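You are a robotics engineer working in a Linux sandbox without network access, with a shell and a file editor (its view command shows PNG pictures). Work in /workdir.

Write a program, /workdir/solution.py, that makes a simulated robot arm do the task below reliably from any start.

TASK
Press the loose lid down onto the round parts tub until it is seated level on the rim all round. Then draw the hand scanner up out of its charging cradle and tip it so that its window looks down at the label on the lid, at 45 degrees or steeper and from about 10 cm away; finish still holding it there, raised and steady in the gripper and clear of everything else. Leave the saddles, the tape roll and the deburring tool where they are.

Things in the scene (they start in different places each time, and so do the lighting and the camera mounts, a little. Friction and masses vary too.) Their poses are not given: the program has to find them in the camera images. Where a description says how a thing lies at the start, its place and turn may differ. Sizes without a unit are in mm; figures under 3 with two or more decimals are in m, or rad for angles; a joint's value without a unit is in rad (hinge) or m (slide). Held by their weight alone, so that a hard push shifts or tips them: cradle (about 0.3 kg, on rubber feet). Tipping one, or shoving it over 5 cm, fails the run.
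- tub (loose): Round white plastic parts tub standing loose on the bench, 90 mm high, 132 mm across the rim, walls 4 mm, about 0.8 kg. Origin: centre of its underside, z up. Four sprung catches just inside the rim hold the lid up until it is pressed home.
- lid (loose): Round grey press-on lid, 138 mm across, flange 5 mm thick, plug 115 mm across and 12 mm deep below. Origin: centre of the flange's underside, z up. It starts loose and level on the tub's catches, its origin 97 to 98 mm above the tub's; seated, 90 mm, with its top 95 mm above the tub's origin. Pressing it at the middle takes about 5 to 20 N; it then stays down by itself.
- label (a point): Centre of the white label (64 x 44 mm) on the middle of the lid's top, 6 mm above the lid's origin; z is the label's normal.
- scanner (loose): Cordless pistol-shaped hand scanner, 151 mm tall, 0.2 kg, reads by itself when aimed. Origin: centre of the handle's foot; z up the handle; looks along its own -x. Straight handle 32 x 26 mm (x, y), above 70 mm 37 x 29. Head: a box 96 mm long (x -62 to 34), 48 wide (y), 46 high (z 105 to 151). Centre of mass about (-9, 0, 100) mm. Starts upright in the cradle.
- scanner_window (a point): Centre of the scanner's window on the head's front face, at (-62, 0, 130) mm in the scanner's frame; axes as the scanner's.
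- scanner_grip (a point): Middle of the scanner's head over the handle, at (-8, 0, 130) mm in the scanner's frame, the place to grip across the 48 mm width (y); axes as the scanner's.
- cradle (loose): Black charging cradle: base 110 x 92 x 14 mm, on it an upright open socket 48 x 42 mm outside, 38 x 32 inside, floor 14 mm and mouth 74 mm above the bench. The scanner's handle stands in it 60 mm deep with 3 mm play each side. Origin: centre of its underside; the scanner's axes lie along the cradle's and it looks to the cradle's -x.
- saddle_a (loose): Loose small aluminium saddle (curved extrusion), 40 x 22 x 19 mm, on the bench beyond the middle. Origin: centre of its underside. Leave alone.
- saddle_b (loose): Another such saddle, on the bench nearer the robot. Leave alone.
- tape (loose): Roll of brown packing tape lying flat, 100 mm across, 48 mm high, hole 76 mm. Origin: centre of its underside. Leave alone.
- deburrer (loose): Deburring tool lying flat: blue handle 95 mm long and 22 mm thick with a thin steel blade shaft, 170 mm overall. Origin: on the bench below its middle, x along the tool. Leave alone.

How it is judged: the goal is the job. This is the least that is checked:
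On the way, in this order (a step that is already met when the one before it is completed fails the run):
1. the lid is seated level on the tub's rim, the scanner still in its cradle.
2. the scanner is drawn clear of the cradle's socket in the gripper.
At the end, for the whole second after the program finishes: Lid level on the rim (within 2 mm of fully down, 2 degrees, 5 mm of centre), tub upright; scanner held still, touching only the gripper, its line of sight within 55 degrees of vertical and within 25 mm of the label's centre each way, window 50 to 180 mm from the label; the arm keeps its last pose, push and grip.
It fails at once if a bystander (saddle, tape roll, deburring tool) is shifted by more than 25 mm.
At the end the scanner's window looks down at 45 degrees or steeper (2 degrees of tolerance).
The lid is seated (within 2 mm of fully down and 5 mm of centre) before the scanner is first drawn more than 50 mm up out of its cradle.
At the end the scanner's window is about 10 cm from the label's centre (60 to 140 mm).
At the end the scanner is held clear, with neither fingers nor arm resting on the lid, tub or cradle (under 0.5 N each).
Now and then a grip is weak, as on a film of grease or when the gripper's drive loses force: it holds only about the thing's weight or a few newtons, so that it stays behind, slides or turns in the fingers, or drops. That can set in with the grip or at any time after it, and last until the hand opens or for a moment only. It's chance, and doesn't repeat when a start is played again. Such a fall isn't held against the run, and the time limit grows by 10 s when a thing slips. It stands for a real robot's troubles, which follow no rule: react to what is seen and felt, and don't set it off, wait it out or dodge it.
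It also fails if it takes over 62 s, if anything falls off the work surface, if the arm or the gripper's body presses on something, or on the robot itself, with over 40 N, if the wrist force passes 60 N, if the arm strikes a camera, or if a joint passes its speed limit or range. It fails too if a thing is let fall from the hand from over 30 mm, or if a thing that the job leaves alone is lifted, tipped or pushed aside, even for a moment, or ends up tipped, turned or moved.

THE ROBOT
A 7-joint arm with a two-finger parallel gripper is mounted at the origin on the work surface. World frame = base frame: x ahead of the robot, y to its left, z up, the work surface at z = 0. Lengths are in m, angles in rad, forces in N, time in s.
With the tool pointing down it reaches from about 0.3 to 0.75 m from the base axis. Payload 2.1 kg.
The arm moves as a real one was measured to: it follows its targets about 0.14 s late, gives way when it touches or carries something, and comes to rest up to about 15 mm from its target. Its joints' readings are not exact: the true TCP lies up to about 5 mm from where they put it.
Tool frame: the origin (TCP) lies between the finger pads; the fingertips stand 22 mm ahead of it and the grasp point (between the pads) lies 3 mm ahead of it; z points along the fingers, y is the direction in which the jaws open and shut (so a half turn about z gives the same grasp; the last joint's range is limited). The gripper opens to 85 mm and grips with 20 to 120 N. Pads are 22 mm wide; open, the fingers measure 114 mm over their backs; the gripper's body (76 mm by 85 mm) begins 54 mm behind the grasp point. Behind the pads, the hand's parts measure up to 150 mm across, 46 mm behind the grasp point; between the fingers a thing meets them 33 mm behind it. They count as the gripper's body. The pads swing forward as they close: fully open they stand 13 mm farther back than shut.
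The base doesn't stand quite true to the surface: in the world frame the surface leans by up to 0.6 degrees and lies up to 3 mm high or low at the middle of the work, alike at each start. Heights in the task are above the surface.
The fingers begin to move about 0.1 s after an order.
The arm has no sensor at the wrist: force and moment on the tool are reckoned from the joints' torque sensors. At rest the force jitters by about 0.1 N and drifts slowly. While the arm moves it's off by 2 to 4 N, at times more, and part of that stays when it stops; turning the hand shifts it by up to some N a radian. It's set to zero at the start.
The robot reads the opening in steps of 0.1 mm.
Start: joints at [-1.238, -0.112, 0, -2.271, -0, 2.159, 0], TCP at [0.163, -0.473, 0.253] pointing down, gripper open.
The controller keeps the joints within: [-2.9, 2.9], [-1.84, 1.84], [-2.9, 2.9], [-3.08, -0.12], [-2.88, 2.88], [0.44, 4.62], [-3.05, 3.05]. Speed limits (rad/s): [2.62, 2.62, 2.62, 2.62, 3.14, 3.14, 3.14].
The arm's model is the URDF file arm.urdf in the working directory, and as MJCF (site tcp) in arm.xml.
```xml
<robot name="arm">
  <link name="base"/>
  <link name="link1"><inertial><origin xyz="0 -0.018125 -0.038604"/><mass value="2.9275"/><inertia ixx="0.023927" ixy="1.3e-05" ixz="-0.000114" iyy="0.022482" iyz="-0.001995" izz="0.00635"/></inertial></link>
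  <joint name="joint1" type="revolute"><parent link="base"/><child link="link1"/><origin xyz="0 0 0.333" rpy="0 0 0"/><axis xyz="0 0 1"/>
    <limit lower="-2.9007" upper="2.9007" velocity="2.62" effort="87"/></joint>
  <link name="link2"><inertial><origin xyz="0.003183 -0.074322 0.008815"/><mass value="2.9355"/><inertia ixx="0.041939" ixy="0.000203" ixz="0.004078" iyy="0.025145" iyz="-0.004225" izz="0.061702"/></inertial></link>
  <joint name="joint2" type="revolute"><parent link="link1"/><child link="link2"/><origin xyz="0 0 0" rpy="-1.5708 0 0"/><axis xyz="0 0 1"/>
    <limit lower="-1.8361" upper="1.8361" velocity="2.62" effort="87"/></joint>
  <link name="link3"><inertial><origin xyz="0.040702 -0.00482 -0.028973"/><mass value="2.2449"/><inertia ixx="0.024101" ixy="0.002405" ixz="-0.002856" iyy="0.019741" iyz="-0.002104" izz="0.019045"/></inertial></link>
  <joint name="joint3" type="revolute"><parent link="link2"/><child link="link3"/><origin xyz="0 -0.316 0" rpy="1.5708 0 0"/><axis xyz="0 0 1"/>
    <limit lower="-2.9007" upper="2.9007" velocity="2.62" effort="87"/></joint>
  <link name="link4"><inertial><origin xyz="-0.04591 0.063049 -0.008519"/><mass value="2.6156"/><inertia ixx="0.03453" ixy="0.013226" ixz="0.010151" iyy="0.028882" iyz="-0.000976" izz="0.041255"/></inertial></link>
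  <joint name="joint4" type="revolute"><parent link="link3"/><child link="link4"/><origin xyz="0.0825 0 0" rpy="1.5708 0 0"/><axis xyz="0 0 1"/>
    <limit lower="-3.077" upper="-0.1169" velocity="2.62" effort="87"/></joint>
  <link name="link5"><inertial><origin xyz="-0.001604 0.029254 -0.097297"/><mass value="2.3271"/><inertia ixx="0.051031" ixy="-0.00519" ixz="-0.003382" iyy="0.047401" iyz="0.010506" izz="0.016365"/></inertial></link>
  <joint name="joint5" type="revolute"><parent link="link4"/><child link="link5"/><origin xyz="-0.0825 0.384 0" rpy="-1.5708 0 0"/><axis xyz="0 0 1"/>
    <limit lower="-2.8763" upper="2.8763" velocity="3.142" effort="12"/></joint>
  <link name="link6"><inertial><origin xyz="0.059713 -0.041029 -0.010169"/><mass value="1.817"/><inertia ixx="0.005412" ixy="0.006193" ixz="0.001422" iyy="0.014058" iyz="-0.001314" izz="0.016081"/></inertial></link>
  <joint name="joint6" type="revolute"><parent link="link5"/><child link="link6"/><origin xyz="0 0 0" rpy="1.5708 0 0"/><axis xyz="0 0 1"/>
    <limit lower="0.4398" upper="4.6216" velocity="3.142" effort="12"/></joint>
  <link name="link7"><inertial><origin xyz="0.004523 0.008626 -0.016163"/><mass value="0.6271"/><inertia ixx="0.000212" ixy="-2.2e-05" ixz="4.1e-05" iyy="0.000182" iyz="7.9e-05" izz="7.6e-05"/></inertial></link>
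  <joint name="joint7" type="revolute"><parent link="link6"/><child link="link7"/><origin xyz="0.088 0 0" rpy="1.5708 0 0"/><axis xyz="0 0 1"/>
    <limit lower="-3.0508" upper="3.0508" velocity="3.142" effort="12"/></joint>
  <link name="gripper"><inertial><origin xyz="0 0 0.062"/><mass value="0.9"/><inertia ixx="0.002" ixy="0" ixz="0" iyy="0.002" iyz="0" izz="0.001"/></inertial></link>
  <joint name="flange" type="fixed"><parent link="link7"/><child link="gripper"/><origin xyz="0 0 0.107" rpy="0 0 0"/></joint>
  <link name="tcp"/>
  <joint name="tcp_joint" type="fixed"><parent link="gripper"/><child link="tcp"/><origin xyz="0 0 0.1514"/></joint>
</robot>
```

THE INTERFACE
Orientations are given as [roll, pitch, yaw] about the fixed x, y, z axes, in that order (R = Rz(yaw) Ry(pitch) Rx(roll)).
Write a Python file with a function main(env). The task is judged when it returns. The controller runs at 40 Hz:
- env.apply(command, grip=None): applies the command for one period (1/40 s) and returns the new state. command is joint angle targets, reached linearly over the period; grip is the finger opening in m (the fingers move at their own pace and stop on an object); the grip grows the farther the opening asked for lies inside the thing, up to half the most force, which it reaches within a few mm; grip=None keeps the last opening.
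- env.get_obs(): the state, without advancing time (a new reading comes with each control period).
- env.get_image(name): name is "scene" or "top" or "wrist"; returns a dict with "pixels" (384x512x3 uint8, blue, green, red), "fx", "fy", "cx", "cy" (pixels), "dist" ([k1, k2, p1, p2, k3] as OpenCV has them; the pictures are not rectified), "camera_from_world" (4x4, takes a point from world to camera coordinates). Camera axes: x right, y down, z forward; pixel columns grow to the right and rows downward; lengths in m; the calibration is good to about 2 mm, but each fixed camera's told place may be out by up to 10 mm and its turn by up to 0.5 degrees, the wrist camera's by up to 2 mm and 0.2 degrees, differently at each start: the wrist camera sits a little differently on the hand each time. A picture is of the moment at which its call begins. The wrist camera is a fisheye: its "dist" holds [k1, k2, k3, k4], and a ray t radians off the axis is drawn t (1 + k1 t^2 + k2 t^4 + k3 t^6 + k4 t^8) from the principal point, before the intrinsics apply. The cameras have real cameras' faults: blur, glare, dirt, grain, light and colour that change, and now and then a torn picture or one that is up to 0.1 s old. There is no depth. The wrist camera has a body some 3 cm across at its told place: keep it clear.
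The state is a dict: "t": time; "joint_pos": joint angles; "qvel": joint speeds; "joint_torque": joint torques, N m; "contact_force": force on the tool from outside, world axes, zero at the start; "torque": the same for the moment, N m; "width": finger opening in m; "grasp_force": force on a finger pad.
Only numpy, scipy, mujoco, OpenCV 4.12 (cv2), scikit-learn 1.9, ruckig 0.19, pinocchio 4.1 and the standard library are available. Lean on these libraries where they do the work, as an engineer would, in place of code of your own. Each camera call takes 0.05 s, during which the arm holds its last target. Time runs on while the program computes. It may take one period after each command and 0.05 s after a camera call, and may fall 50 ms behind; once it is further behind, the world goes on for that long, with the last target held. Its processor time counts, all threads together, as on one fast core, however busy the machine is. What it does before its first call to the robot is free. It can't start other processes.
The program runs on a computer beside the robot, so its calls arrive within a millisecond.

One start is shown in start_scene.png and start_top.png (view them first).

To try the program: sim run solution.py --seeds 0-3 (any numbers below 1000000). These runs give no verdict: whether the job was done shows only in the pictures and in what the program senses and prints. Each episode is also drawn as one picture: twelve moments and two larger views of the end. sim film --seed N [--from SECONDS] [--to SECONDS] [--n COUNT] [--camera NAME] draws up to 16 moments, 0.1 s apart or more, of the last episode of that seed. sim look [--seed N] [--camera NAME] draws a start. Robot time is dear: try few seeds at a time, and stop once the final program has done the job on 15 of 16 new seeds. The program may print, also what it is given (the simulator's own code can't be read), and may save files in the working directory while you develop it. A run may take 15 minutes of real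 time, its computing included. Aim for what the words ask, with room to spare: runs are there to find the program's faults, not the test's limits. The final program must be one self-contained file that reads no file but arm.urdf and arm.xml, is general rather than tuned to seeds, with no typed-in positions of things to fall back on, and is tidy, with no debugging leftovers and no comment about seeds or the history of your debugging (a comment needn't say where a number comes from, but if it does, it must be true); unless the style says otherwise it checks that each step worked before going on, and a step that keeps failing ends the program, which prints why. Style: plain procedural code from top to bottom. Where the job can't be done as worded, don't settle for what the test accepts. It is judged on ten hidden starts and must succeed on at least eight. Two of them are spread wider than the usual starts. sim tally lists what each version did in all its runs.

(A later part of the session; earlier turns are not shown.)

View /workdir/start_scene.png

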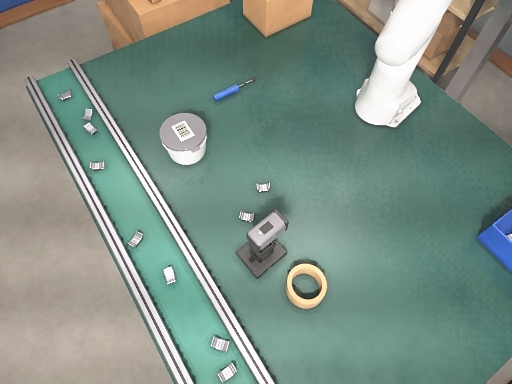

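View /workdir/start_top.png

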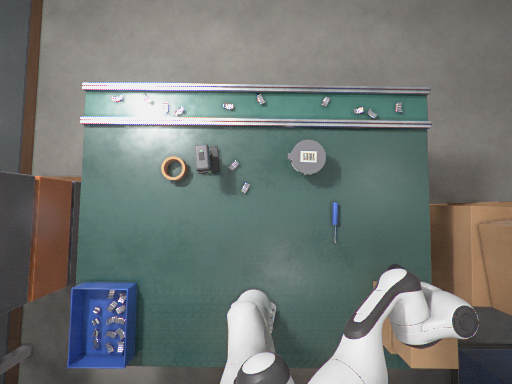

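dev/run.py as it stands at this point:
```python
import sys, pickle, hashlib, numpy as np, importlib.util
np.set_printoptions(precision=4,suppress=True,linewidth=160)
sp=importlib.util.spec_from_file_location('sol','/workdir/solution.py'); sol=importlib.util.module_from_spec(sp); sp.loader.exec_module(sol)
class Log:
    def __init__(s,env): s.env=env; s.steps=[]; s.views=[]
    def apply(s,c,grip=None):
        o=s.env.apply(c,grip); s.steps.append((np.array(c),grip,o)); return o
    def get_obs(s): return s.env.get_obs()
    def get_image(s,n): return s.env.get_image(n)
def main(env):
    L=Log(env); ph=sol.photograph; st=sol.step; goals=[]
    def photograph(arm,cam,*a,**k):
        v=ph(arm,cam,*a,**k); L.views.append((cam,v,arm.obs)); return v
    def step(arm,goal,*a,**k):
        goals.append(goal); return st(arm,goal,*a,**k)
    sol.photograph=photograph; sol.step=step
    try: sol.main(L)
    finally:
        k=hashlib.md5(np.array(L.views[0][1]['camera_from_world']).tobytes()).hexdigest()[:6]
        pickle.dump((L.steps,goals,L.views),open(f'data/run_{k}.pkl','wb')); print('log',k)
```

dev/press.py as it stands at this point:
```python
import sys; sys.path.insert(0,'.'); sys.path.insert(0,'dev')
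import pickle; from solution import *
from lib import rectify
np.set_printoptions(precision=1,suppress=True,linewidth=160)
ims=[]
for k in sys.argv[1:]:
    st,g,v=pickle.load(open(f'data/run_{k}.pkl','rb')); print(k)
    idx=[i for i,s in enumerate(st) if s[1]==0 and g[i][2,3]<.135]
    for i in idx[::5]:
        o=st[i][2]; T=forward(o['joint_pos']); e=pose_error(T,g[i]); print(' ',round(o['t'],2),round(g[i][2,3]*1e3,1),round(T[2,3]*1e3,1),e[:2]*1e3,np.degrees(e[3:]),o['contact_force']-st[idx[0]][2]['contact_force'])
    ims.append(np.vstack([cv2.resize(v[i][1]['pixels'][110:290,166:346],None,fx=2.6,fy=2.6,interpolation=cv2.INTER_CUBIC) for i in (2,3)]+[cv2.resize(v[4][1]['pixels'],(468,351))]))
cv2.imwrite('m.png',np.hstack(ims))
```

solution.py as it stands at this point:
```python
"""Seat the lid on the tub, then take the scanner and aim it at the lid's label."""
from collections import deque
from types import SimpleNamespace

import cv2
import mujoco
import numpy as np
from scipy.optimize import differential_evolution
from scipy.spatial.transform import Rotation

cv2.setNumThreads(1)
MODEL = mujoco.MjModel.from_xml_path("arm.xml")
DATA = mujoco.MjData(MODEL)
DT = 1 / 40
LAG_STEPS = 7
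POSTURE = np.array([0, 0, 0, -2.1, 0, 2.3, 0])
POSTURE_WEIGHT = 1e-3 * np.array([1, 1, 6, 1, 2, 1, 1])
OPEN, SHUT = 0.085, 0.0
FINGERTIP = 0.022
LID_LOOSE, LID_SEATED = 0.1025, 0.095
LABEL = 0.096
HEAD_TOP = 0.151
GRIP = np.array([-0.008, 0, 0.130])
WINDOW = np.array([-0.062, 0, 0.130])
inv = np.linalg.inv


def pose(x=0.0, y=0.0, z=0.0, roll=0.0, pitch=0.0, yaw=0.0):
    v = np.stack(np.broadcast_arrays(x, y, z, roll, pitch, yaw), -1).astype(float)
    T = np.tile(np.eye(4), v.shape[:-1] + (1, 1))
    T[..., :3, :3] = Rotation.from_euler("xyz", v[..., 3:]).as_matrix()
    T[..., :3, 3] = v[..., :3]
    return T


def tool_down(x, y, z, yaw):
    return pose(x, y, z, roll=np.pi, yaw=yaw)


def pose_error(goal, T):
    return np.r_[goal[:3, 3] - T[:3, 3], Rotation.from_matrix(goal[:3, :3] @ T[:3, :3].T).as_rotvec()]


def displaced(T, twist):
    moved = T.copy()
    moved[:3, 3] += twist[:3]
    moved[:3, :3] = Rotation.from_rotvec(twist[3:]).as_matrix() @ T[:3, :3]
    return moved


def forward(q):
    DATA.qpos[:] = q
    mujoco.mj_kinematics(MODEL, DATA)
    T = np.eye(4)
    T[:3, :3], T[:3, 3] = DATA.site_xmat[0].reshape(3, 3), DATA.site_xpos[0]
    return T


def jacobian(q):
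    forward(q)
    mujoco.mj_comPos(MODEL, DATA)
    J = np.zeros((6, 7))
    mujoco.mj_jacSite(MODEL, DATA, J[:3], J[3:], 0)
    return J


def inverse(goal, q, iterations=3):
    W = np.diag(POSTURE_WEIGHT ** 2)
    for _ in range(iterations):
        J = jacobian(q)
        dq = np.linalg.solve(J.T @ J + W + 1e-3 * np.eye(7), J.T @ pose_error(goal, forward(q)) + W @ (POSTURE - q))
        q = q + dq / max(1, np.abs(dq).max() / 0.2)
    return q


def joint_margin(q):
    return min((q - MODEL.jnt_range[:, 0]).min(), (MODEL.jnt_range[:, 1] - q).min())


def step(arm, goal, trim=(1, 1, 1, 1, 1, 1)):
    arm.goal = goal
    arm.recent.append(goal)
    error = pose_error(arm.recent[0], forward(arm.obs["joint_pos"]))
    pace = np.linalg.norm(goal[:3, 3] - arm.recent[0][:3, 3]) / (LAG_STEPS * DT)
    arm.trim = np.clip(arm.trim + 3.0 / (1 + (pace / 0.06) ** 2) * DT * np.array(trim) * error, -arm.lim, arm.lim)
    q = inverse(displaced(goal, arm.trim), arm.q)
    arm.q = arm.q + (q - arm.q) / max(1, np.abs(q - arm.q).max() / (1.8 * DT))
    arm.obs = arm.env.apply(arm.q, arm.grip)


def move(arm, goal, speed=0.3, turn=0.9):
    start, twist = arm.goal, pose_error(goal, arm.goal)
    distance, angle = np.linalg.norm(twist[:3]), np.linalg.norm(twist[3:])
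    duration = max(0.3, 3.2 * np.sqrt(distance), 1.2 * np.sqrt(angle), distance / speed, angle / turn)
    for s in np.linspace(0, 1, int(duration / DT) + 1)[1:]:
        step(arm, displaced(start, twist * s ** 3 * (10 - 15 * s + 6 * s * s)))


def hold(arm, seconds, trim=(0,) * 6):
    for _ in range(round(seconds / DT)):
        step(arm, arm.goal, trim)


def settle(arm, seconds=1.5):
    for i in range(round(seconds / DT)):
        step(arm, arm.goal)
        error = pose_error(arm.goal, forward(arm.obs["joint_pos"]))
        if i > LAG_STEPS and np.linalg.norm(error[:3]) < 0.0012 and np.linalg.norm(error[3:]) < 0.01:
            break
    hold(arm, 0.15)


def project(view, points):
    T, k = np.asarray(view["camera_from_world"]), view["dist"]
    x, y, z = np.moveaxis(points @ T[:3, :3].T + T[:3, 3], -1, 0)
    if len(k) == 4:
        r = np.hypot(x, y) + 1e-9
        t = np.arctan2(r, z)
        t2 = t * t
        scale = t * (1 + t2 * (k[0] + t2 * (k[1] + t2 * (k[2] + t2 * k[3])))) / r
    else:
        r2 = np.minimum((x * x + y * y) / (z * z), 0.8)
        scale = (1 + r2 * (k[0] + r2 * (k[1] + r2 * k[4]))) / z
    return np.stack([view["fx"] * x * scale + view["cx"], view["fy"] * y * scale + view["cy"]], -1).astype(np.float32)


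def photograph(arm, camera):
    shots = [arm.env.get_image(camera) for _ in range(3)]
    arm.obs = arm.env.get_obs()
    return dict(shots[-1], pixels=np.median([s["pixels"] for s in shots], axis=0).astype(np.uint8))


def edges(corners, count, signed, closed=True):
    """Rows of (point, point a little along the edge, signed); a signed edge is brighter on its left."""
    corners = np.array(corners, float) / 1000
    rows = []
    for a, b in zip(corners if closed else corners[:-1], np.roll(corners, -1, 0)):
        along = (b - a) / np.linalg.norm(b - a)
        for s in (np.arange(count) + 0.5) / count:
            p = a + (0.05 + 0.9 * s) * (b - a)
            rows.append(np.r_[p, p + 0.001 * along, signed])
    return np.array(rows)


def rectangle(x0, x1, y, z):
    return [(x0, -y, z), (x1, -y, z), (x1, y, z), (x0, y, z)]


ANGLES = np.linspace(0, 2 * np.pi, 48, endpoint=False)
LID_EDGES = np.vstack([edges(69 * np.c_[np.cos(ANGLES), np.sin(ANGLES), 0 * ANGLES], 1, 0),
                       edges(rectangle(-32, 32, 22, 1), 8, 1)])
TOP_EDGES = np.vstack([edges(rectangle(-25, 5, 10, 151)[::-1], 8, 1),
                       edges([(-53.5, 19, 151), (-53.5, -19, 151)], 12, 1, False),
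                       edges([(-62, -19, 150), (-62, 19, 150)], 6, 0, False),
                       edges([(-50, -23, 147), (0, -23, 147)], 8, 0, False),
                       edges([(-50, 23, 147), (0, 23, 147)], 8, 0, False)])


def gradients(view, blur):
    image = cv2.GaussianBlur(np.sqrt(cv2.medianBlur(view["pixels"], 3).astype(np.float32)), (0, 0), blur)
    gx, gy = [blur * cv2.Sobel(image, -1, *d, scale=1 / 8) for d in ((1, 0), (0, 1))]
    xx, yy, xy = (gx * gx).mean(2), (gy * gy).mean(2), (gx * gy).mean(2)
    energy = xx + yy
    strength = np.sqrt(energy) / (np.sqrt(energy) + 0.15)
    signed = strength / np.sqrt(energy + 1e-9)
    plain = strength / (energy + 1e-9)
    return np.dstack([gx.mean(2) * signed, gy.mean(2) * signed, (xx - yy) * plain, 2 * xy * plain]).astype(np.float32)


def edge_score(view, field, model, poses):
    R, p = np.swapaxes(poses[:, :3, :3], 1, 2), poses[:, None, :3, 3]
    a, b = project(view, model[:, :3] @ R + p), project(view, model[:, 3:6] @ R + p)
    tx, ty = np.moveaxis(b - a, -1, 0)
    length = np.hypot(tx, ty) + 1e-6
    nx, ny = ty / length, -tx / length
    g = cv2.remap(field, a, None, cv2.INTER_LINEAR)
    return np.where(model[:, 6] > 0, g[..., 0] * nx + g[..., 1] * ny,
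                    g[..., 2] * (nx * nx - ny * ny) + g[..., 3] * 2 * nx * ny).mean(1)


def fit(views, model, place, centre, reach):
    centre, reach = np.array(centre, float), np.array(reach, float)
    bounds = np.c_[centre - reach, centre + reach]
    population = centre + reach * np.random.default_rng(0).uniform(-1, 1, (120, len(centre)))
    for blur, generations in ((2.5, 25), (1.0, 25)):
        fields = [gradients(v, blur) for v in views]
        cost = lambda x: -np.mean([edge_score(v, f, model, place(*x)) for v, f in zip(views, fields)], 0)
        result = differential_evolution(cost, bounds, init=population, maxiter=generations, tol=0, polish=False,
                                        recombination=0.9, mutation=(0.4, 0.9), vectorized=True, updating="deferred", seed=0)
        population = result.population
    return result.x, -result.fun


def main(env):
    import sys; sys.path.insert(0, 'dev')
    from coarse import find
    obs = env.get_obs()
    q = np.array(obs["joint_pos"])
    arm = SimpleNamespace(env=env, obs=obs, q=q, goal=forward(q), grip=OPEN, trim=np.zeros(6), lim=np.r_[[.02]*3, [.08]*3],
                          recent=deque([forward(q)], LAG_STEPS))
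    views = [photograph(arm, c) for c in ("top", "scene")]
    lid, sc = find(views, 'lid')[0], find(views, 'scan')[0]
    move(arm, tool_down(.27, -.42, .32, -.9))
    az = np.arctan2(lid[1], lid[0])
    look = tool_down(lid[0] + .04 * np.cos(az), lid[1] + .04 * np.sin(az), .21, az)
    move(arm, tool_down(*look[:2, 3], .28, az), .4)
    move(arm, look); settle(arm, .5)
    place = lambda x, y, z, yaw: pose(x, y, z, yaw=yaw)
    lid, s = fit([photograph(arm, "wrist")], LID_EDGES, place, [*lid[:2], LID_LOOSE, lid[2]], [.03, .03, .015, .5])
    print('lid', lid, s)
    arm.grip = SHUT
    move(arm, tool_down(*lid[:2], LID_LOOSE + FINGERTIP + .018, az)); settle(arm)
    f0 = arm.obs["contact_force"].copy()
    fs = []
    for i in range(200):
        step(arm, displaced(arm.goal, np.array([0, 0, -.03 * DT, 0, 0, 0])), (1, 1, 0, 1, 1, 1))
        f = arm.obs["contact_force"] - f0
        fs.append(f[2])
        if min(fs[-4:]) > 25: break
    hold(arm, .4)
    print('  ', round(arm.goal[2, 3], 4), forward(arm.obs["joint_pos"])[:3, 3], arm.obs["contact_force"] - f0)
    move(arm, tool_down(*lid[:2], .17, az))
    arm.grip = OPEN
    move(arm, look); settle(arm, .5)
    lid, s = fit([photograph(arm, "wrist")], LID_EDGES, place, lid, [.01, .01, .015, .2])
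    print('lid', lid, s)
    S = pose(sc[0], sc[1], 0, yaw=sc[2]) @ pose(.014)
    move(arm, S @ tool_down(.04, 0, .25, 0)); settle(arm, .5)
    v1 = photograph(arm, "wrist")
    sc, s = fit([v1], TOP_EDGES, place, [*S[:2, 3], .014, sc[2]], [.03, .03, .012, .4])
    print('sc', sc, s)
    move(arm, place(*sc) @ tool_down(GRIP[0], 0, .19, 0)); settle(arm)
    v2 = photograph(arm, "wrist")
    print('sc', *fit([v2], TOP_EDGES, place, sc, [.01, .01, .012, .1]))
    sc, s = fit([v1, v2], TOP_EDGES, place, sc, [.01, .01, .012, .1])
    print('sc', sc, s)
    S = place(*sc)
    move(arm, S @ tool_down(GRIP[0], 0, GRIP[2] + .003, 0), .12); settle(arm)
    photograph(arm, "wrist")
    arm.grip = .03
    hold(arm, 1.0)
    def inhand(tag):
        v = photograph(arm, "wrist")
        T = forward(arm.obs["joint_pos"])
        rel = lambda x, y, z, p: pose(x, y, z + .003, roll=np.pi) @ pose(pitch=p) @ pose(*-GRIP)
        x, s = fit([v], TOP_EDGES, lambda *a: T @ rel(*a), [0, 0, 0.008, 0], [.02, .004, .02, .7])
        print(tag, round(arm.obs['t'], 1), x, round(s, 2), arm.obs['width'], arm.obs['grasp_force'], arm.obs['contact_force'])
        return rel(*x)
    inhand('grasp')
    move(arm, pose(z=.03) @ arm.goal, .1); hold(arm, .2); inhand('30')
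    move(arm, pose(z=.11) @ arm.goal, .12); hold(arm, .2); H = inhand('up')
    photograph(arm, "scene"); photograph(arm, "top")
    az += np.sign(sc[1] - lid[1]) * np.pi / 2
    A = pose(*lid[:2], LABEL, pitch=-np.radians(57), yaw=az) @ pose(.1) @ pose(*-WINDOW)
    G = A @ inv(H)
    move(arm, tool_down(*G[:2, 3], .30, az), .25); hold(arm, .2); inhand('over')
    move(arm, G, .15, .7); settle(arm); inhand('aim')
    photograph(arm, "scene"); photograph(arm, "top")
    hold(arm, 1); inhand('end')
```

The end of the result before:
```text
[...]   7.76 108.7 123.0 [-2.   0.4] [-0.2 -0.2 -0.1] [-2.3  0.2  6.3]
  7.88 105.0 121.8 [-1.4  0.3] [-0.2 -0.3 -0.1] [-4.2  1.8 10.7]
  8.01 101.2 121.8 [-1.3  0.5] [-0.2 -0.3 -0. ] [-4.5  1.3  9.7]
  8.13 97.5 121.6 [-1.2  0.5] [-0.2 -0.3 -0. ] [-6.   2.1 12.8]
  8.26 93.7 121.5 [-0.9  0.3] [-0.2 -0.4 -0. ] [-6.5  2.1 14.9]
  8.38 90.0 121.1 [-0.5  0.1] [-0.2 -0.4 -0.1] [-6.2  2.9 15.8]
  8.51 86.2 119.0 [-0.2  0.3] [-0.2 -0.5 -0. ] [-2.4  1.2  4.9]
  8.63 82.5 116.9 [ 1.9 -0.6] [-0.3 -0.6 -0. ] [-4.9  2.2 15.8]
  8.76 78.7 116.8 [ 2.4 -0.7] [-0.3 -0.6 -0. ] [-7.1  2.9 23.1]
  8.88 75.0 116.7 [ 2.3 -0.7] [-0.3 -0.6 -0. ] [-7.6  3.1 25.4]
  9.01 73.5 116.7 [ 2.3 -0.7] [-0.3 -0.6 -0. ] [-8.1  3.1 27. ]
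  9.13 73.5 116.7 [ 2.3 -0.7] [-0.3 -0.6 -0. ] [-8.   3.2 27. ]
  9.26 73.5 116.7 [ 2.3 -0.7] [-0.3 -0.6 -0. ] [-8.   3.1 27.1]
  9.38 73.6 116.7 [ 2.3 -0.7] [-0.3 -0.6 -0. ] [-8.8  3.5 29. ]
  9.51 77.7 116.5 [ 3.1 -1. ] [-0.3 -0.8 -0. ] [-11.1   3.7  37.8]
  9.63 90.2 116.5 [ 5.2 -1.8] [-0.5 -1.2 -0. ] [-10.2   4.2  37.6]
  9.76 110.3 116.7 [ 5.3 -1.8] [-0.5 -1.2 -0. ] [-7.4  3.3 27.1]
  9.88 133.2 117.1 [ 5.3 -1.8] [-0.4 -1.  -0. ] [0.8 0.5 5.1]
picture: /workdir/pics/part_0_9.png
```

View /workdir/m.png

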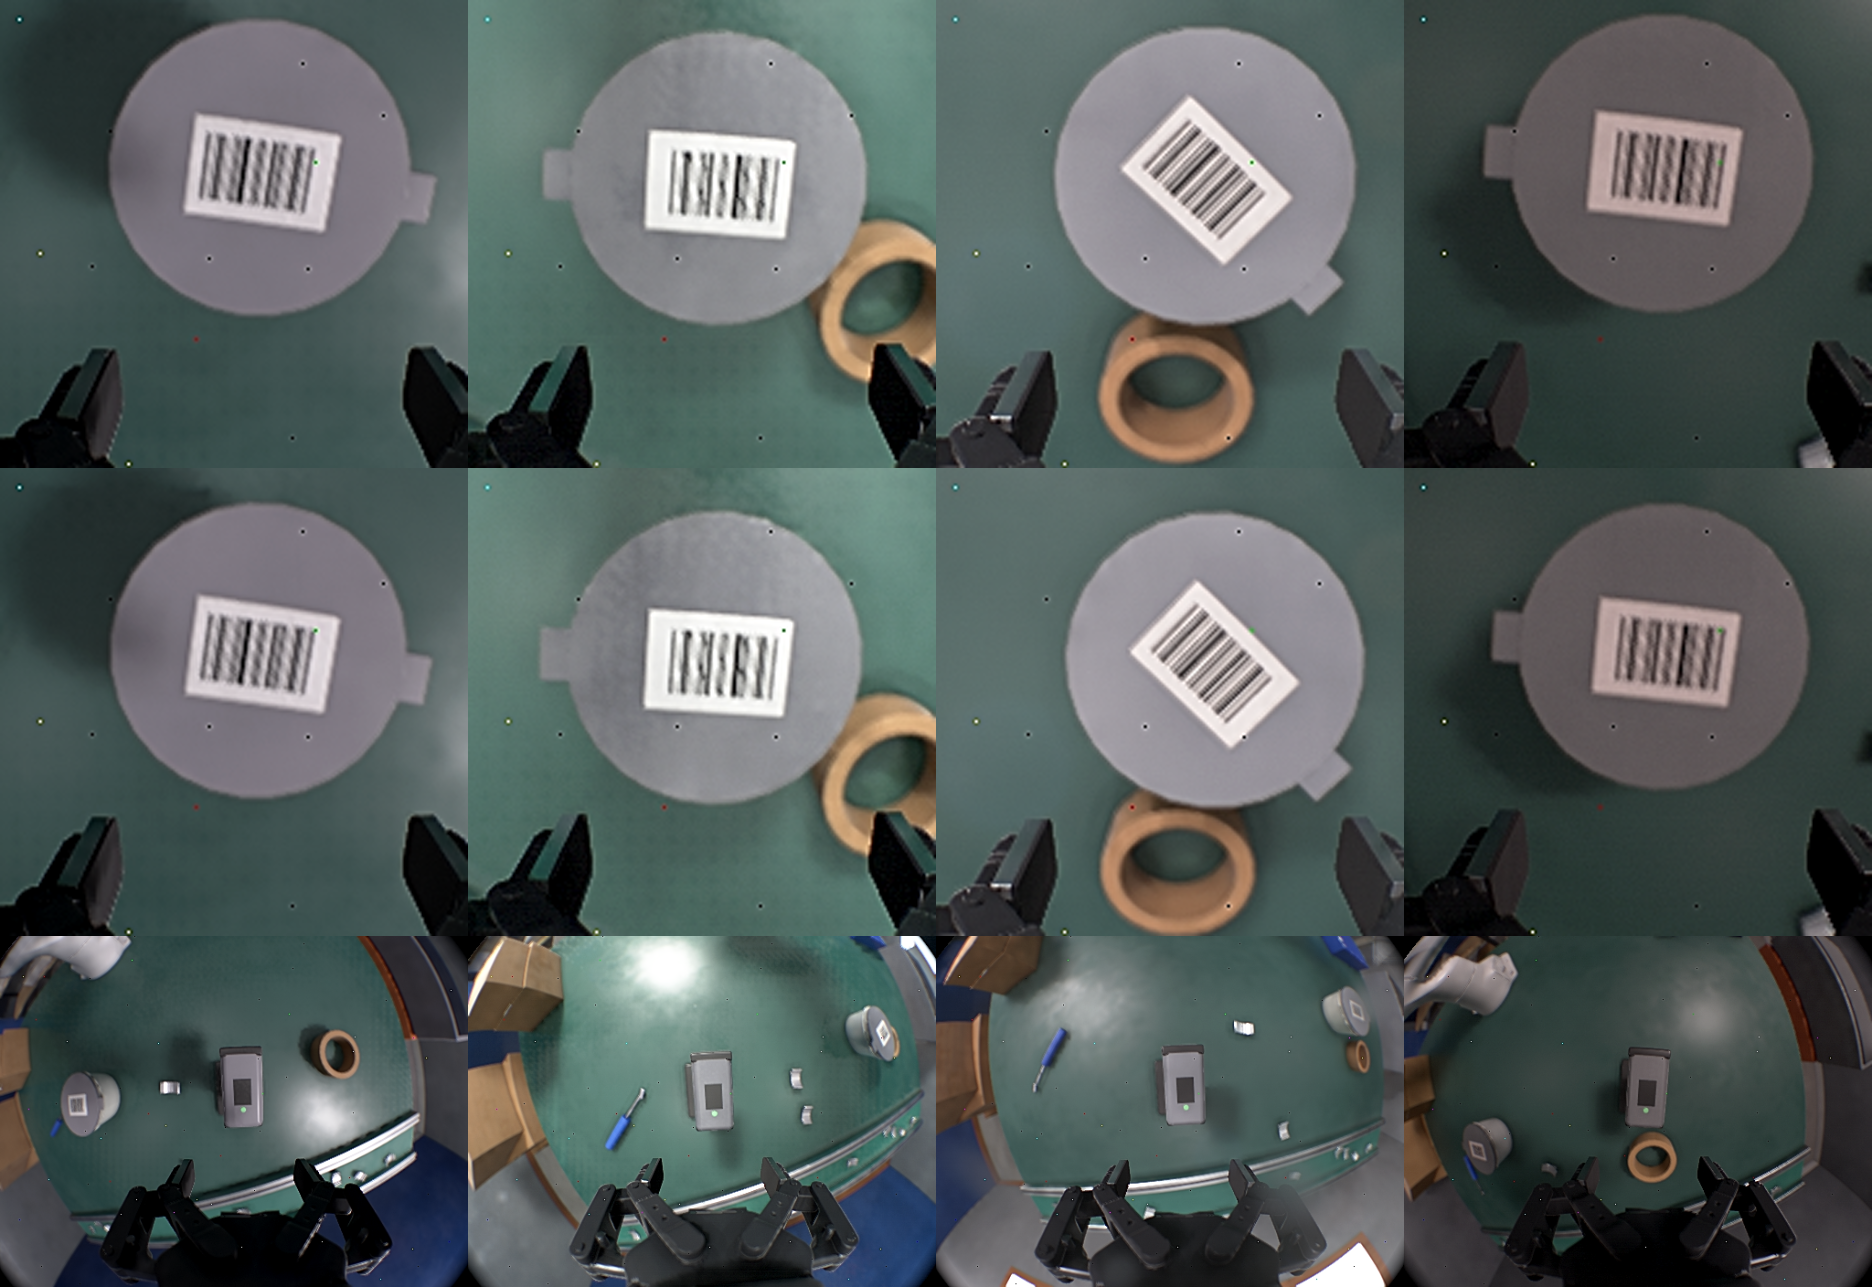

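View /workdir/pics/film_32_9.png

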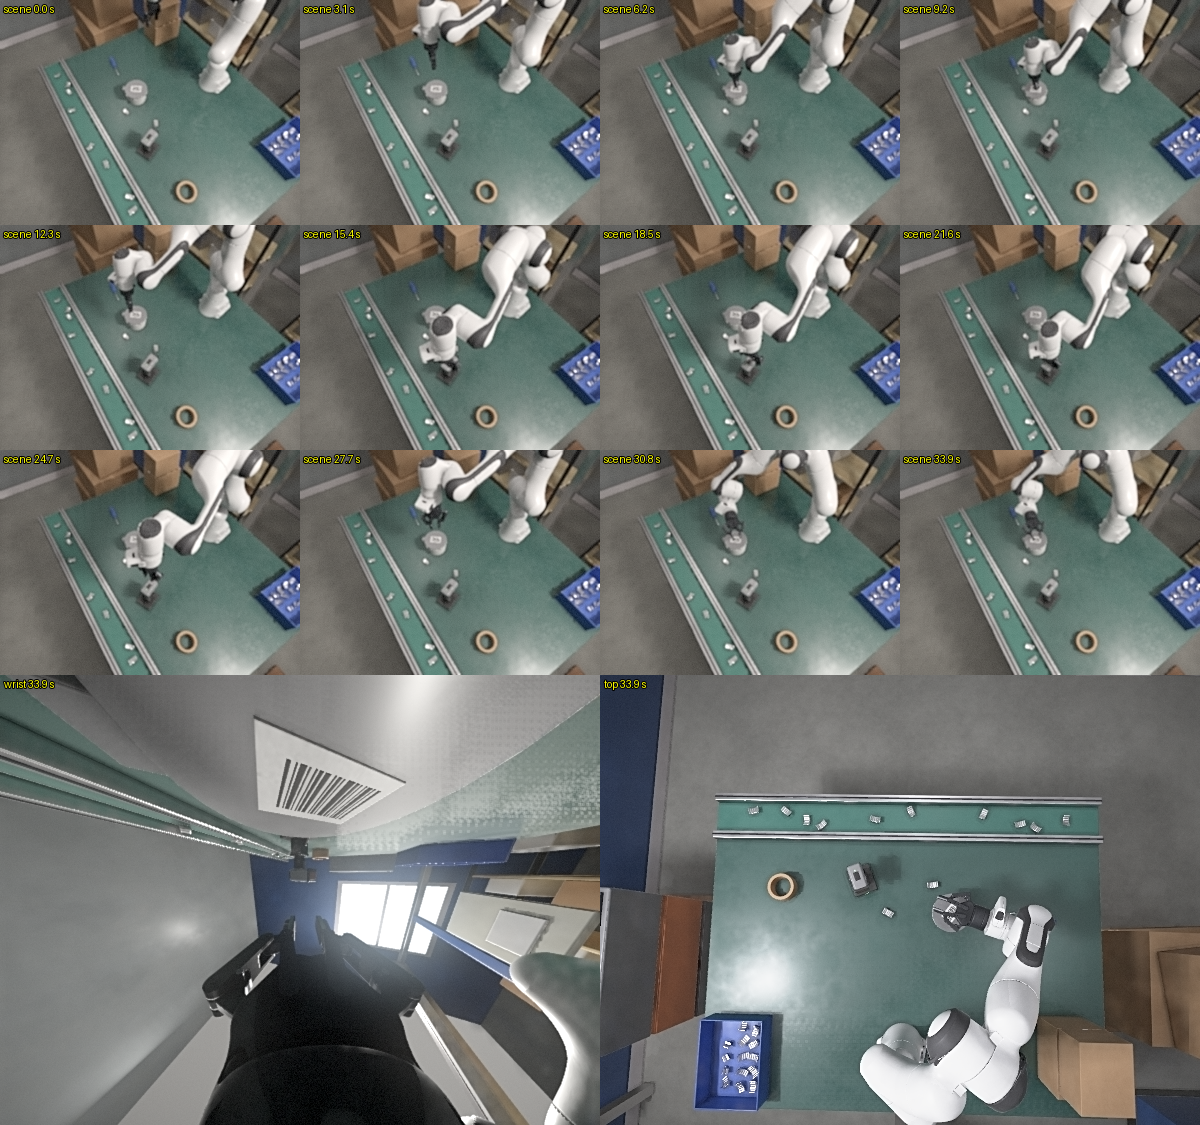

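```bash
cd /workdir; cat > dev/stiff.py <<'E'
import sys,glob; sys.path.insert(0,'.')
import pickle; from solution import *
from scipy.optimize import least_squares
np.set_printoptions(precision=2,suppress=True,linewidth=160)
rows=[]
for f in glob.glob('data/run_*.pkl'):
    st,g,v=pickle.load(open(f,'rb'))
    idx=[i for i,s in enumerate(st) if s[1]==0 and g[i][2,3]<.135]
    i0=[i for i in idx if st[i][2]['contact_force'][2]-st[idx[0]][2]['contact_force'][2]>4][0]-3
    hold=[i for i in idx[1:] if g[i][2,3]==g[i-1][2,3]]; i1=hold[-1]
    a,b=st[i0][2],st[i1][2]; q=b['joint_pos']
    dq=(st[i1][0]-q)-(st[i0-6][0]-a['joint_pos']); F=b['contact_force']-a['contact_force']; J=jacobian(q)
    dt=np.mean([s[2]['joint_torque'] for s in st[i1-6:i1]],0)-np.mean([s[2]['joint_torque'] for s in st[i0-4:i0]],0)
    rows.append((J,dq,F)); print(f[-10:],forward(q)[:3,3],J@dq*1e3,F,dq*1e3,dt)
for kx,kr in ((750,15),(400,15),(400,5),(300,5),(0,0)):
    print(kx)
    for J,dq,F in rows[:5]:
        K=np.diag([40,30,50,25,35,25,10.])+J.T@np.diag([kx]*3+[kr]*3)@J
        print('  ',-np.linalg.pinv(J.T)@K@dq,F, (J@np.linalg.solve(K,J.T))[:,2]*1e3)
E
python dev/stiff.py
cat > dev/dropsim.py <<'E'
import mujoco,numpy as np,collections
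from scipy.spatial.transform import Rotation as R
m=mujoco.MjModel.from_xml_string('''<mujoco><option timestep="0.002" cone="elliptic"/><default><geom friction=".6" solref=".006 1"/></default><worldbody><geom type="plane" size="2 2 1"/><geom type="cylinder" size=".069 .0475" pos="0 0 .0475"/>
<body><freejoint/><inertial pos="-.009 0 .1" mass=".2" diaginertia="4e-4 5e-4 1.6e-4"/><geom type="box" size=".048 .024 .023" pos="-.014 0 .128"/><geom type="box" size=".016 .013 .035" pos="0 0 .035"/><geom type="box" size=".0185 .0145 .018" pos="0 0 .088"/></body></worldbody></mujoco>''')
rng=np.random.default_rng(0)
for name in ('transit','aim'):
    c=collections.Counter()
    for k in range(150):
        d=mujoco.MjData(m)
        tilt=rng.uniform(-10,25) if name=='transit' else rng.uniform(20,57)
        r=R.from_euler('xy',[rng.normal()*2,-tilt],degrees=True)
        grip=np.array([.5,0,.26]) if name=='transit' else np.array([.085,rng.normal()*.004,.21])
        d.qpos[:3]=grip-r.apply([-.008,0,.13]); d.qpos[3:]=r.as_quat(scalar_first=True); d.qvel[:2]=rng.normal(size=2)*(.15 if name=='transit' else .02); d.qvel[3:]=rng.normal(size=3)*.5
        mujoco.mj_step(m,d,1200); up=d.xmat[1].reshape(3,3)[2]; i=abs(up).argmax()
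        c[('xyz'[i],int(np.sign(up[i])),'high' if d.xipos[1,2]>.07 else 'low', round(abs(up[i]),1))]+=1
    print(name,c.most_common())
E
python dev/dropsim.py
```

```text
8bbf95.pkl [0.47 0.25 0.12] [ -3.94  -1.49 -38.86 -14.64  27.24   1.41] [-7.38 -3.65 27.48] [ 0.06 82.87  0.58  1.25 -4.34 50.65  2.68] [ 0.13 10.53  0.12 -6.29 -0.3  -0.48 -0.1 ]
8f6c02.pkl [ 0.6  -0.16  0.12] [ -5.5    1.82 -14.13   0.71   5.94  -1.17] [-3.93  0.41  9.32] [  1.36  11.97  -0.62 -22.11  -0.8   28.16   2.49] [ 0.1   3.75  0.07 -3.44 -0.03 -0.03  0.03]
b31f42.pkl [ 0.4  -0.14  0.12] [ -1.17   0.58 -33.39  18.14  30.85   2.07] [-7.65  2.74 26.  ] [ -2.94 100.56   1.16  12.85  12.07  52.64 -13.96] [-0.31  7.86 -0.08 -4.26  0.58  0.07  0.01]
8aeb47.pkl [ 0.48 -0.17  0.12] [ -2.63   6.72 -39.58  25.52  26.89  -6.19] [-5.19  1.55 24.92] [ 4.57 88.18  2.19  1.44 26.17 52.9  -8.08] [ 0.64 10.53  0.65 -6.7   1.02 -0.62 -0.04]
49436a.pkl [0.48 0.22 0.12] [ -6.04  -1.19 -34.64  -0.53  12.1    8.42] [-8.61 -4.33 23.56] [ -0.08  60.39   1.17 -23.42   4.4   72.6  -10.62] [ 0.02  8.67  0.08 -6.35 -0.05  0.33 -0.26]
a319b9.pkl [0.39 0.33 0.12] [ -7.98  -5.24 -39.12 -13.71  21.45   7.3 ] [-5.22 -7.72 26.88] [ -0.33  70.87   1.12 -24.36   0.76  69.96  -6.98] [ 0.97 10.24  1.04 -7.59  0.07 -0.2   0.01]
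54634e.pkl [0.58 0.14 0.12] [ -4.1    2.58 -46.86   8.03  27.64  -4.55] [-6.83 -1.9  25.96] [-0.63 87.14  2.47 -2.46 17.83 64.75 -6.76] [ 0.66 12.64  0.81 -7.48  0.67 -0.32 -0.04]
6b7b82.pkl [ 0.43 -0.2   0.12] [ -9.66   3.28 -39.19  14.15  27.5   -2.71] [-8.23  4.36 25.86] [ -2.    79.1   -0.79 -21.42   1.24  69.62  -1.05] [-0.71  9.21 -0.63 -6.33  0.19  0.25  0.14]
976356.pkl [ 0.43 -0.1   0.12] [ -9.22   3.17 -33.85  13.48  22.84   3.21] [-9.34  2.05 27.16] [ -0.87  72.     0.56 -23.27  12.68  69.89 -13.99] [-0.02  8.35  0.08 -6.68  0.43  0.01 -0.2 ]
750
   [-1.13 -1.24 37.25  0.07  0.41 -0.  ] [-7.38 -3.65 27.48] [ 0.15  0.08  1.06  0.44 -0.92  0.  ]
   [ 6.48 -2.13 12.8   0.51  1.37  0.05] [-3.93  0.41  9.32] [ 0.14 -0.04  1.13 -0.23 -0.85 -0.  ]
   [-6.72  2.53 36.93 -1.13  0.15 -0.17] [-7.65  2.74 26.  ] [ 0.21 -0.07  0.94 -0.4  -1.1   0.  ]
   [-2.91 -3.24 38.67 -1.63  0.88  0.02] [-5.19  1.55 24.92] [ 0.17 -0.06  1.04 -0.34 -1.   -0.  ]
   [ 4.15  0.96 34.17 -1.42  1.88 -0.24] [-8.61 -4.33 23.56] [ 0.15  0.07  1.06  0.39 -0.95  0.  ]
400
   [-2.51 -1.76 23.65  0.07  0.41 -0.  ] [-7.38 -3.65 27.48] [ 0.37  0.2   1.72  0.83 -1.7   0.  ]
   [ 4.56 -1.49  7.86  0.51  1.37  0.05] [-3.93  0.41  9.32] [ 0.35 -0.1   1.89 -0.44 -1.65 -0.  ]
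   [-7.13  2.73 25.24 -1.13  0.15 -0.17] [-7.65  2.74 26.  ] [ 0.49 -0.17  1.46 -0.69 -1.93  0.  ]
   [-3.83 -0.89 24.82 -1.63  0.88  0.02] [-5.19  1.55 24.92] [ 0.41 -0.14  1.68 -0.62 -1.82  0.  ]
   [ 2.04  0.54 22.05 -1.42  1.88 -0.24] [-8.61 -4.33 23.56] [ 0.38  0.17  1.73  0.74 -1.75  0.  ]
400
   [-2.51 -1.76 23.65 -0.07  0.68  0.01] [-7.38 -3.65 27.48] [ 0.43  0.23  1.77  0.99 -2.01  0.01]
   [ 4.56 -1.49  7.86  0.51  1.43  0.04] [-3.93  0.41  9.32] [ 0.41 -0.11  1.93 -0.52 -1.95 -0.  ]
   [-7.13  2.73 25.24 -0.95  0.46 -0.15] [-7.65  2.74 26.  ] [ 0.55 -0.19  1.51 -0.83 -2.31  0.  ]
   [-3.83 -0.89 24.82 -1.37  1.15 -0.04] [-5.19  1.55 24.92] [ 0.47 -0.17  1.72 -0.74 -2.17 -0.  ]
   [ 2.04  0.54 22.05 -1.43  2.   -0.16] [-8.61 -4.33 23.56] [ 0.44  0.2   1.77  0.88 -2.08  0.01]
300
   [-2.91 -1.91 19.76 -0.07  0.68  0.01] [-7.38 -3.65 27.48] [ 0.62  0.33  2.19  1.32 -2.66  0.02]
   [ 4.01 -1.31  6.44  0.51  1.43  0.04] [-3.93  0.41  9.32] [ 0.61 -0.17  2.42 -0.71 -2.64 -0.  ]
   [-7.25  2.79 21.9  -0.95  0.46 -0.15] [-7.65  2.74 26.  ] [ 0.78 -0.27  1.83 -1.06 -2.99  0.01]
   [-4.09 -0.22 20.86 -1.37  1.15 -0.04] [-5.19  1.55 24.92] [ 0.69 -0.24  2.12 -0.98 -2.85 -0.  ]
   [ 1.43  0.43 18.58 -1.43  2.   -0.16] [-8.61 -4.33 23.56] [ 0.64  0.29  2.2   1.17 -2.75  0.01]
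0
   [-4.09 -2.36  8.1  -0.14  0.82  0.02] [-7.38 -3.65 27.48] [ 11.23   5.98  15.8   17.19 -32.67  -0.02]
   [ 2.36 -0.76  2.2   0.52  1.45  0.04] [-3.93  0.41  9.32] [ 12.82  -3.5   20.08 -10.76 -39.49   0.  ]
   [-7.6   2.96 11.89 -0.86  0.61 -0.14] [-7.65  2.74 26.  ] [ 11.23  -3.89  11.77 -10.69 -30.71   0.01]
   [-4.88  1.8   8.98 -1.24  1.28 -0.07] [-5.19  1.55 24.92] [ 11.87  -4.15  14.89 -11.83 -33.98   0.01]
   [-0.38  0.07  8.19 -1.43  2.07 -0.11] [-8.61 -4.33 23.56] [ 11.54   5.23  15.9   15.18 -33.79  -0.01]
transit [(('x', 1, 'low', np.float64(0.9)), 112), (('y', -1, 'low', np.float64(1.0)), 18), (('y', 1, 'low', np.float64(1.0)), 14), (('z', 1, 'high', np.float64(1.0)), 3), (('x', -1, 'low', np.float64(1.0)), 3)]
aim [(('x', -1, 'low', np.float64(1.0)), 75), (('y', 1, 'low', np.float64(1.0)), 37), (('y', -1, 'low', np.float64(1.0)), 34), (('x', 1, 'low', np.float64(0.9)), 2), (('y', 1, 'low', np.float64(0.8)), 1), (('z', 1, 'high', np.float64(0.9)), 1)]
```

```bash
cd /workdir; python - <<'E'
s=open('solution.py').read()
a=s.index("    f0 = arm.obs"); b=s.index("    arm.grip = OPEN\n    move(arm, look)")
s=s[:a]+"    press(arm, lid[2], 26)\n"+s[b:]
s=s.replace("def main(env):",'''def give(q):
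    """How far the target must lead the tool (a twist) for each newton pressed straight down."""
    J = jacobian(q)
    return -(J @ np.linalg.solve(JOINT_STIFFNESS + J.T @ TOOL_STIFFNESS @ J, J.T))[:, 2]


def press(arm, top, force):
    start, free, felt = arm.goal, [], deque([0.0], 4)
    for _ in range(80):
        step(arm, pose(z=-0.03 * DT) @ arm.goal, (1, 1, 0, 1, 1, 1))
        free.append(arm.obs["contact_force"])
        if forward(arm.obs["joint_pos"])[2, 3] < top + FINGERTIP + 0.005 or free[-1][2] - free[0][2] > 6:
            break
    zero, lead = np.median(free, 0), give(arm.q)
    for _ in range(round((force + 25) / 18 / DT)):
        f = arm.obs["contact_force"] - zero
        felt.append(f[2])
        if min(felt) > force - 3:
            break
        step(arm, displaced(arm.goal, DT * (18 * lead + 0.002 * np.r_[np.clip(f[:2], -5, 5), 0, 0, 0, 0])), FROZEN)
    hold(arm, 0.3)
    move(arm, start, trim=FROZEN)


def main(env):''')
s=s.replace("inv = np.linalg.inv","inv = np.linalg.inv\nFROZEN = (0,) * 6\nJOINT_STIFFNESS = np.diag([40, 30, 50, 25, 35, 25, 10])\nTOOL_STIFFNESS = np.diag([400, 400, 400, 15, 15, 15])")
s=s.replace("speed=0.3, turn=0.9):","speed=0.3, turn=0.9, trim=(1,) * 6):").replace("6 * s * s)))","6 * s * s)), trim)")
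s=s.replace("    arm.grip = OPEN\n    move(arm, look)","    move(arm, look)").replace("    S = pose(sc[0]","    arm.grip = OPEN\n    S = pose(sc[0]")
s=s.replace("    move(arm, tool_down(*G[:2, 3], .30, az), .25); hold(arm, .2); inhand('over')\n","    move(arm, tool_down(*G[:2, 3], .30, az), .25)\n")
a=s.index("    move(arm, G, .15, .7)")
s=s[:a]+'''    if lid[1] > 0:
        move(arm, G, .15, .7); inhand('aim')
    else:
        move(arm, tool_down(.36, .03, .23, az))
    arm.grip = OPEN
    hold(arm, .8)
    x, y = arm.goal[:2, 3]
    move(arm, tool_down(x, y, .32, np.arctan2(y, x)))
    hold(arm, .4)
    for c in ("wrist", "scene", "top"): photograph(arm, c)
    move(arm, tool_down(x + .05, y * .6, .2, np.arctan2(y, x)))
    hold(arm, .4)
    for c in ("wrist", "scene", "top"): photograph(arm, c)
'''
open('solution.py','w').write(s)
E
mkdir -p data/old; cp data/run_*.pkl data/old/
sim run dev/run.py --seeds 3,4,8;  python dev/press.py 976356 49436a a319b9
```

```text
seed 3: ran (33.15 s, 1.4 s of it while the program computed)
  peaks (forces smoothed over 0.04 s; joint_speed as a share of its limit): {'wrist_N': 26.18, 'joint_speed': 0.58}
  printed:
    lid [ 0.4221 -0.1035  0.1014  1.1905] 0.8257654309272766
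    lid [ 0.4224 -0.1031  0.0939  1.1781] 0.833892822265625
    sc [ 0.5384  0.2193  0.0156 -0.3237] 0.8627810478210449
    sc [ 0.5411  0.2192  0.008  -0.3486] 0.7745442390441895
    sc [ 0.5387  0.2194  0.0156 -0.3005] 0.8092324733734131
    grasp 20.8 [-0.0002  0.0012  0.0016  0.0079] 0.75 0.047415 62.17448115348816 [-2.0854 -0.8964 -1.009 ]
    30 21.9 [ 0.0004  0.0009  0.0021 -0.0045] 0.76 0.047415 62.06362724304199 [-0.5597  0.2559 -4.6031]
    up 23.4 [ 0.0003  0.001   0.0018 -0.0024] 0.78 0.047415 62.060877084732056 [ 0.0815  0.2426 -5.214 ]
    log 976356
seed 4: ran (35.55 s, 1.52 s of it while the program computed)
  peaks (forces smoothed over 0.04 s; joint_speed as a share of its limit): {'wrist_N': 26.01, 'joint_speed': 0.59}
  printed:
    lid [0.4786 0.2211 0.0992 1.9226] 0.8019816279411316
    lid [0.4792 0.2214 0.0919 1.9224] 0.8077653050422668
    sc [ 0.5126 -0.2333  0.004  -0.2493] 0.8016172647476196
    sc [ 0.5125 -0.2336  0.0103 -0.2688] 0.8041934370994568
    sc [ 0.5127 -0.2336  0.0088 -0.2612] 0.7948240041732788
    grasp 22.0 [-0.0008  0.0009 -0.0024 -0.0096] 0.84 0.04756 61.37914538383484 [ 2.7521 -0.6094  0.8707]
    30 23.0 [-0.0007  0.0009 -0.0023 -0.0118] 0.84 0.04756 61.24049663543701 [ 4.2547 -1.1721 -4.1387]
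    up 24.6 [-0.0009  0.0009 -0.0025 -0.0087] 0.82 0.04756 61.28163456916809 [ 4.0083 -0.4328 -3.4239]
    aim 28.6 [-0.0039  0.0017 -0.0026  0.0138] 0.74 0.04756 61.556607484817505 [-0.6491  1.4007 -2.2518]
    log 49436a
seed 8: ran (37.42 s, 1.62 s of it while the program computed)
  peaks (forces smoothed over 0.04 s; joint_speed as a share of its limit): {'wrist_N': 24.79, 'joint_speed': 0.59}
  printed:
    lid [0.3846 0.3273 0.1023 1.5054] 0.8394539952278137
    lid [0.385  0.3284 0.0951 1.507 ] 0.8364699482917786
    sc [ 0.5625 -0.1708  0.0111 -0.0917] 0.8366395831108093
    sc [ 0.5618 -0.1712  0.0151 -0.119 ] 0.8183189034461975
    sc [ 0.5623 -0.171   0.0137 -0.107 ] 0.8243628740310669
    grasp 23.6 [ 0.0035  0.0021  0.0032 -0.0338] 0.82 0.047415 61.99893593788147 [ 5.9308 -0.7074  0.7453]
    30 24.6 [ 0.0036  0.0022  0.003  -0.0325] 0.81 0.047415 61.90377116203308 [ 6.5742  0.4564 -2.5054]
    up 26.2 [ 0.0035  0.0022  0.0031 -0.0345] 0.81 0.047415 61.87618017196655 [ 5.827   0.2093 -3.0675]
    aim 30.3 [ 0.0008  0.0024  0.0029 -0.0193] 0.68 0.047415 61.8753719329834 [-1.785   2.0149 -1.2022]
    log a319b9
seed 3 drawn, picture: /workdir/pics/film_35_3.png
seed 4 drawn, picture: /workdir/pics/film_35_4.png
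seed 8 drawn, picture: /workdir/pics/film_35_8.png
3 run
976356
  8.08 135.0 140.6 [-0.8 -0.1] [-0.1 -0.  -0.1] [0. 0. 0.]
  8.21 131.2 137.4 [-2.1  0.2] [-0.   0.4 -0.1] [ 0.3 -0.5 -0.9]
  8.33 127.5 133.9 [-2.5  0.3] [ 0.   0.6 -0.1] [ 0.4 -0.5 -0.2]
  8.46 123.7 130.4 [-1.6  0.1] [ 0.   0.6 -0.1] [-0.8  0.2 -0.3]
  8.58 120.1 126.7 [ 0.1 -0.3] [-0.   0.3 -0.1] [ 0.2  1.  -1.1]
  8.71 116.7 123.4 [ 1.7 -0.9] [-0.1  0.1 -0.1] [-1.8  1.4  6.1]
  8.83 113.3 123.2 [ 3.2 -1.5] [-0.1 -0.2 -0.1] [-1.2  1.2  4.2]
  8.96 109.9 123.1 [ 4.6 -2.2] [-0.2 -0.4 -0.1] [-1.5  1.3  6.4]
  9.08 106.5 122.8 [ 6.  -2.7] [-0.3 -0.7 -0. ] [-1.1  1.6  6.7]
  9.21 103.1 120.3 [ 7.  -2.7] [-0.3 -0.8  0. ] [-0.7 -0.3  5.3]
  9.33 99.7 117.0 [ 8.3 -3.2] [-0.3 -0.8 -0. ] [-1.2  0.6  4.8]
  9.46 96.3 116.9 [10.  -3.7] [-0.3 -1.1 -0. ] [-3.1  0.9 11.6]
  9.58 92.9 116.9 [11.8 -4.2] [-0.4 -1.3 -0. ] [-3.3  0.9 13. ]
  9.71 89.5 116.8 [13.8 -4.7] [-0.5 -1.6 -0. ] [-3.8  0.9 15.6]
  9.83 86.0 116.8 [15.7 -5.2] [-0.5 -1.8 -0. ] [-3.5  0.9 17.4]
  9.96 82.6 116.7 [17.6 -5.6] [-0.6 -2.1  0. ] [-3.4  0.8 19.4]
  10.08 79.2 116.6 [19.4 -6.1] [-0.6 -2.3 -0. ] [-3.3  0.8 21.5]
  10.21 75.8 116.6 [21.3 -6.6] [-0.7 -2.6 -0. ] [-3.7  0.9 24.5]
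  10.33 75.8 116.6 [21.3 -6.6] [-0.7 -2.6 -0. ] [-3.9  0.9 25.3]
  10.46 75.8 116.6 [21.2 -6.6] [-0.7 -2.6 -0. ] [-4.   0.8 25.4]
  10.58 76.3 116.6 [21.1 -6.6] [-0.7 -2.6 -0. ] [-3.9  0.9 25.4]
  10.71 82.2 116.6 [19.2 -5.9] [-0.6 -2.3 -0. ] [-4.1  0.9 25.5]
  10.83 96.3 116.7 [14.7 -4.5] [-0.4 -1.6 -0. ] [-3.8  1.1 20.5]
  10.96 114.8 117.0 [ 8.9 -2.6] [-0.2 -0.6 -0. ] [-2.9  1.2  9.3]
  11.08 131.4 117.4 [ 3.9 -1. ] [-0.   0.2 -0. ] [-1.   1.  -1.2]
49436a
  8.85 135.0 141.8 [-0.9 -0.6] [-0.  -0.2 -0.1] [0. 0. 0.]
  8.97 131.2 138.4 [-1.7 -1. ] [-0.2  0.1 -0.1] [0.3 0.4 1.2]
  9.1 127.5 134.6 [-2.5 -1.3] [-0.3  0.5 -0.1] [0.5 0.6 2.1]
  9.22 123.7 130.9 [-2.2 -1.2] [-0.4  0.6 -0.1] [0.3 1.4 2.8]
  9.35 120.0 127.3 [-1.3 -0.7] [-0.3  0.5 -0.1] [-1.   0.3  1.9]
  9.47 116.2 124.1 [0.5 0.1] [-0.2  0.2 -0.1] [-1.9 -0.8  8.4]
  9.6 112.2 123.9 [2.1 0.8] [-0.1 -0.  -0.1] [-1.5 -0.4  6.8]
  9.72 108.3 123.7 [3.4 1.5] [ 0.  -0.3 -0.1] [-1.6 -0.5  8.6]
  9.85 104.4 123.1 [4.7 2.3] [ 0.1 -0.5 -0.1] [-0.8  0.3  7.3]
  9.97 100.5 120.8 [5.9 2.6] [ 0.2 -0.6 -0.1] [0.3 0.5 8.1]
  10.1 96.6 117.6 [6.9 3.1] [ 0.2 -0.7 -0.1] [-1.   1.3  7. ]
  10.22 92.7 117.5 [8.4 3.6] [ 0.3 -0.9 -0.1] [-2.6  0.6 13.6]
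  10.35 88.8 117.5 [10.  4.] [ 0.4 -1.1 -0.1] [-3.1  0.3 15.7]
  10.47 84.8 117.4 [11.7  4.6] [ 0.5 -1.4 -0.1] [-3.4  0.2 18.1]
  10.6 80.9 117.4 [13.5  5.1] [ 0.6 -1.6 -0.1] [-3.1  0.4 20. ]
  10.72 77.0 117.3 [15.1  5.5] [ 0.7 -1.8 -0.1] [-3.2  0.4 22. ]
  10.85 73.1 117.2 [16.7  6. ] [ 0.8 -2.  -0.1] [-3.1  0.5 24.1]
  10.97 70.0 117.2 [18.1  6.4] [ 0.9 -2.2 -0.1] [-3.4  0.4 26.8]
  11.1 70.0 117.2 [18.1  6.4] [ 0.9 -2.2 -0.1] [-3.6  0.3 27.2]
  11.22 70.0 117.2 [18.1  6.4] [ 0.9 -2.2 -0.1] [-3.6  0.3 27.2]
  11.35 70.9 117.1 [17.8  6.3] [ 0.9 -2.2 -0.1] [-3.6  0.3 27.2]
  11.47 78.0 117.2 [16.   5.6] [ 0.7 -1.9 -0.1] [-3.8  0.3 27.3]
  11.6 93.0 117.3 [12.3  4.3] [ 0.5 -1.3 -0.1] [-3.1  0.5 21.1]
  11.72 112.0 117.6 [7.7 2.6] [ 0.2 -0.6 -0.1] [-2.4  0.7 11.1]
  11.85 129.3 117.9 [3.6 1. ] [-0.1 -0.  -0.1] [-0.6  1.1  0.8]
a319b9
  9.02 135.0 142.4 [-0.3 -0.7] [ 0.1 -0.3 -0.1] [0. 0. 0.]
  9.14 131.2 139.1 [-1.3 -1.4] [-0.2 -0.  -0.1] [0.6 0.6 0.5]
  9.27 127.5 135.2 [-2.3 -2.2] [-0.4  0.3 -0.1] [-0.8  1.9  0.5]
  9.39 123.7 131.6 [-2.2 -2. ] [-0.5  0.5 -0.1] [-0.6  1.8  1.2]
  9.52 120.0 128.0 [-1.1 -1.3] [-0.4  0.4 -0.1] [-2.2  1.9  0.5]
  9.64 116.2 124.7 [ 0.4 -0.4] [-0.2  0.1 -0.1] [-2.6  0.7  5.8]
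  9.77 112.4 124.6 [1.5 0.4] [-0.  -0.1 -0.1] [-1.6  0.7  5.2]
  9.89 108.5 124.4 [2.5 1.1] [ 0.1 -0.3 -0.1] [-1.8  0.7  7.2]
  10.02 104.7 123.5 [3.3 1.6] [ 0.2 -0.4 -0. ] [-1.6  1.   3.9]
  10.14 100.9 121.1 [4.4 2.4] [ 0.4 -0.6 -0. ] [-1.7  0.8  5.5]
  10.27 97.1 118.2 [5.4 3.2] [ 0.4 -0.6 -0. ] [-1.4  0.5 11.2]
  10.39 93.3 118.2 [6.6 4.2] [ 0.6 -0.8 -0. ] [-2.8 -1.2 14.6]
  10.52 89.5 118.2 [7.9 5.3] [ 0.7 -1.  -0. ] [-3.  -1.5 15.7]
  10.64 85.7 118.1 [9.2 6.5] [ 0.9 -1.2 -0. ] [-3.4 -1.9 18.2]
  10.77 81.9 118.1 [10.6  7.8] [ 1.  -1.4 -0. ] [-3.5 -1.9 20.2]
  10.89 78.0 118.0 [12.  9.] [ 1.2 -1.6 -0. ] [-3.3 -1.9 22.1]
  11.02 74.2 117.9 [13.3 10.2] [ 1.3 -1.8 -0. ] [-3.2 -1.6 24.4]
  11.14 72.7 117.9 [13.8 10.6] [ 1.4 -1.8 -0. ] [-3.2 -1.7 25.5]
  11.27 72.7 117.9 [13.8 10.6] [ 1.4 -1.8 -0. ] [-3.2 -1.6 25.5]
  11.39 72.7 117.9 [13.8 10.6] [ 1.4 -1.8 -0. ] [-3.2 -1.6 25.5]
  11.52 75.6 117.9 [13.2 10.1] [ 1.3 -1.7 -0. ] [-3.3 -1.6 25.5]
  11.64 86.4 117.9 [10.9  8.5] [ 1.  -1.3 -0. ] [-3.4 -1.8 25.2]
  11.77 103.8 118.2 [7.4 5.8] [ 0.6 -0.8 -0. ] [-3.1 -1.3 16.1]
  11.89 122.4 118.5 [3.5 3. ] [ 0.  -0.1 -0. ] [-2.4 -0.7  5.2]
```

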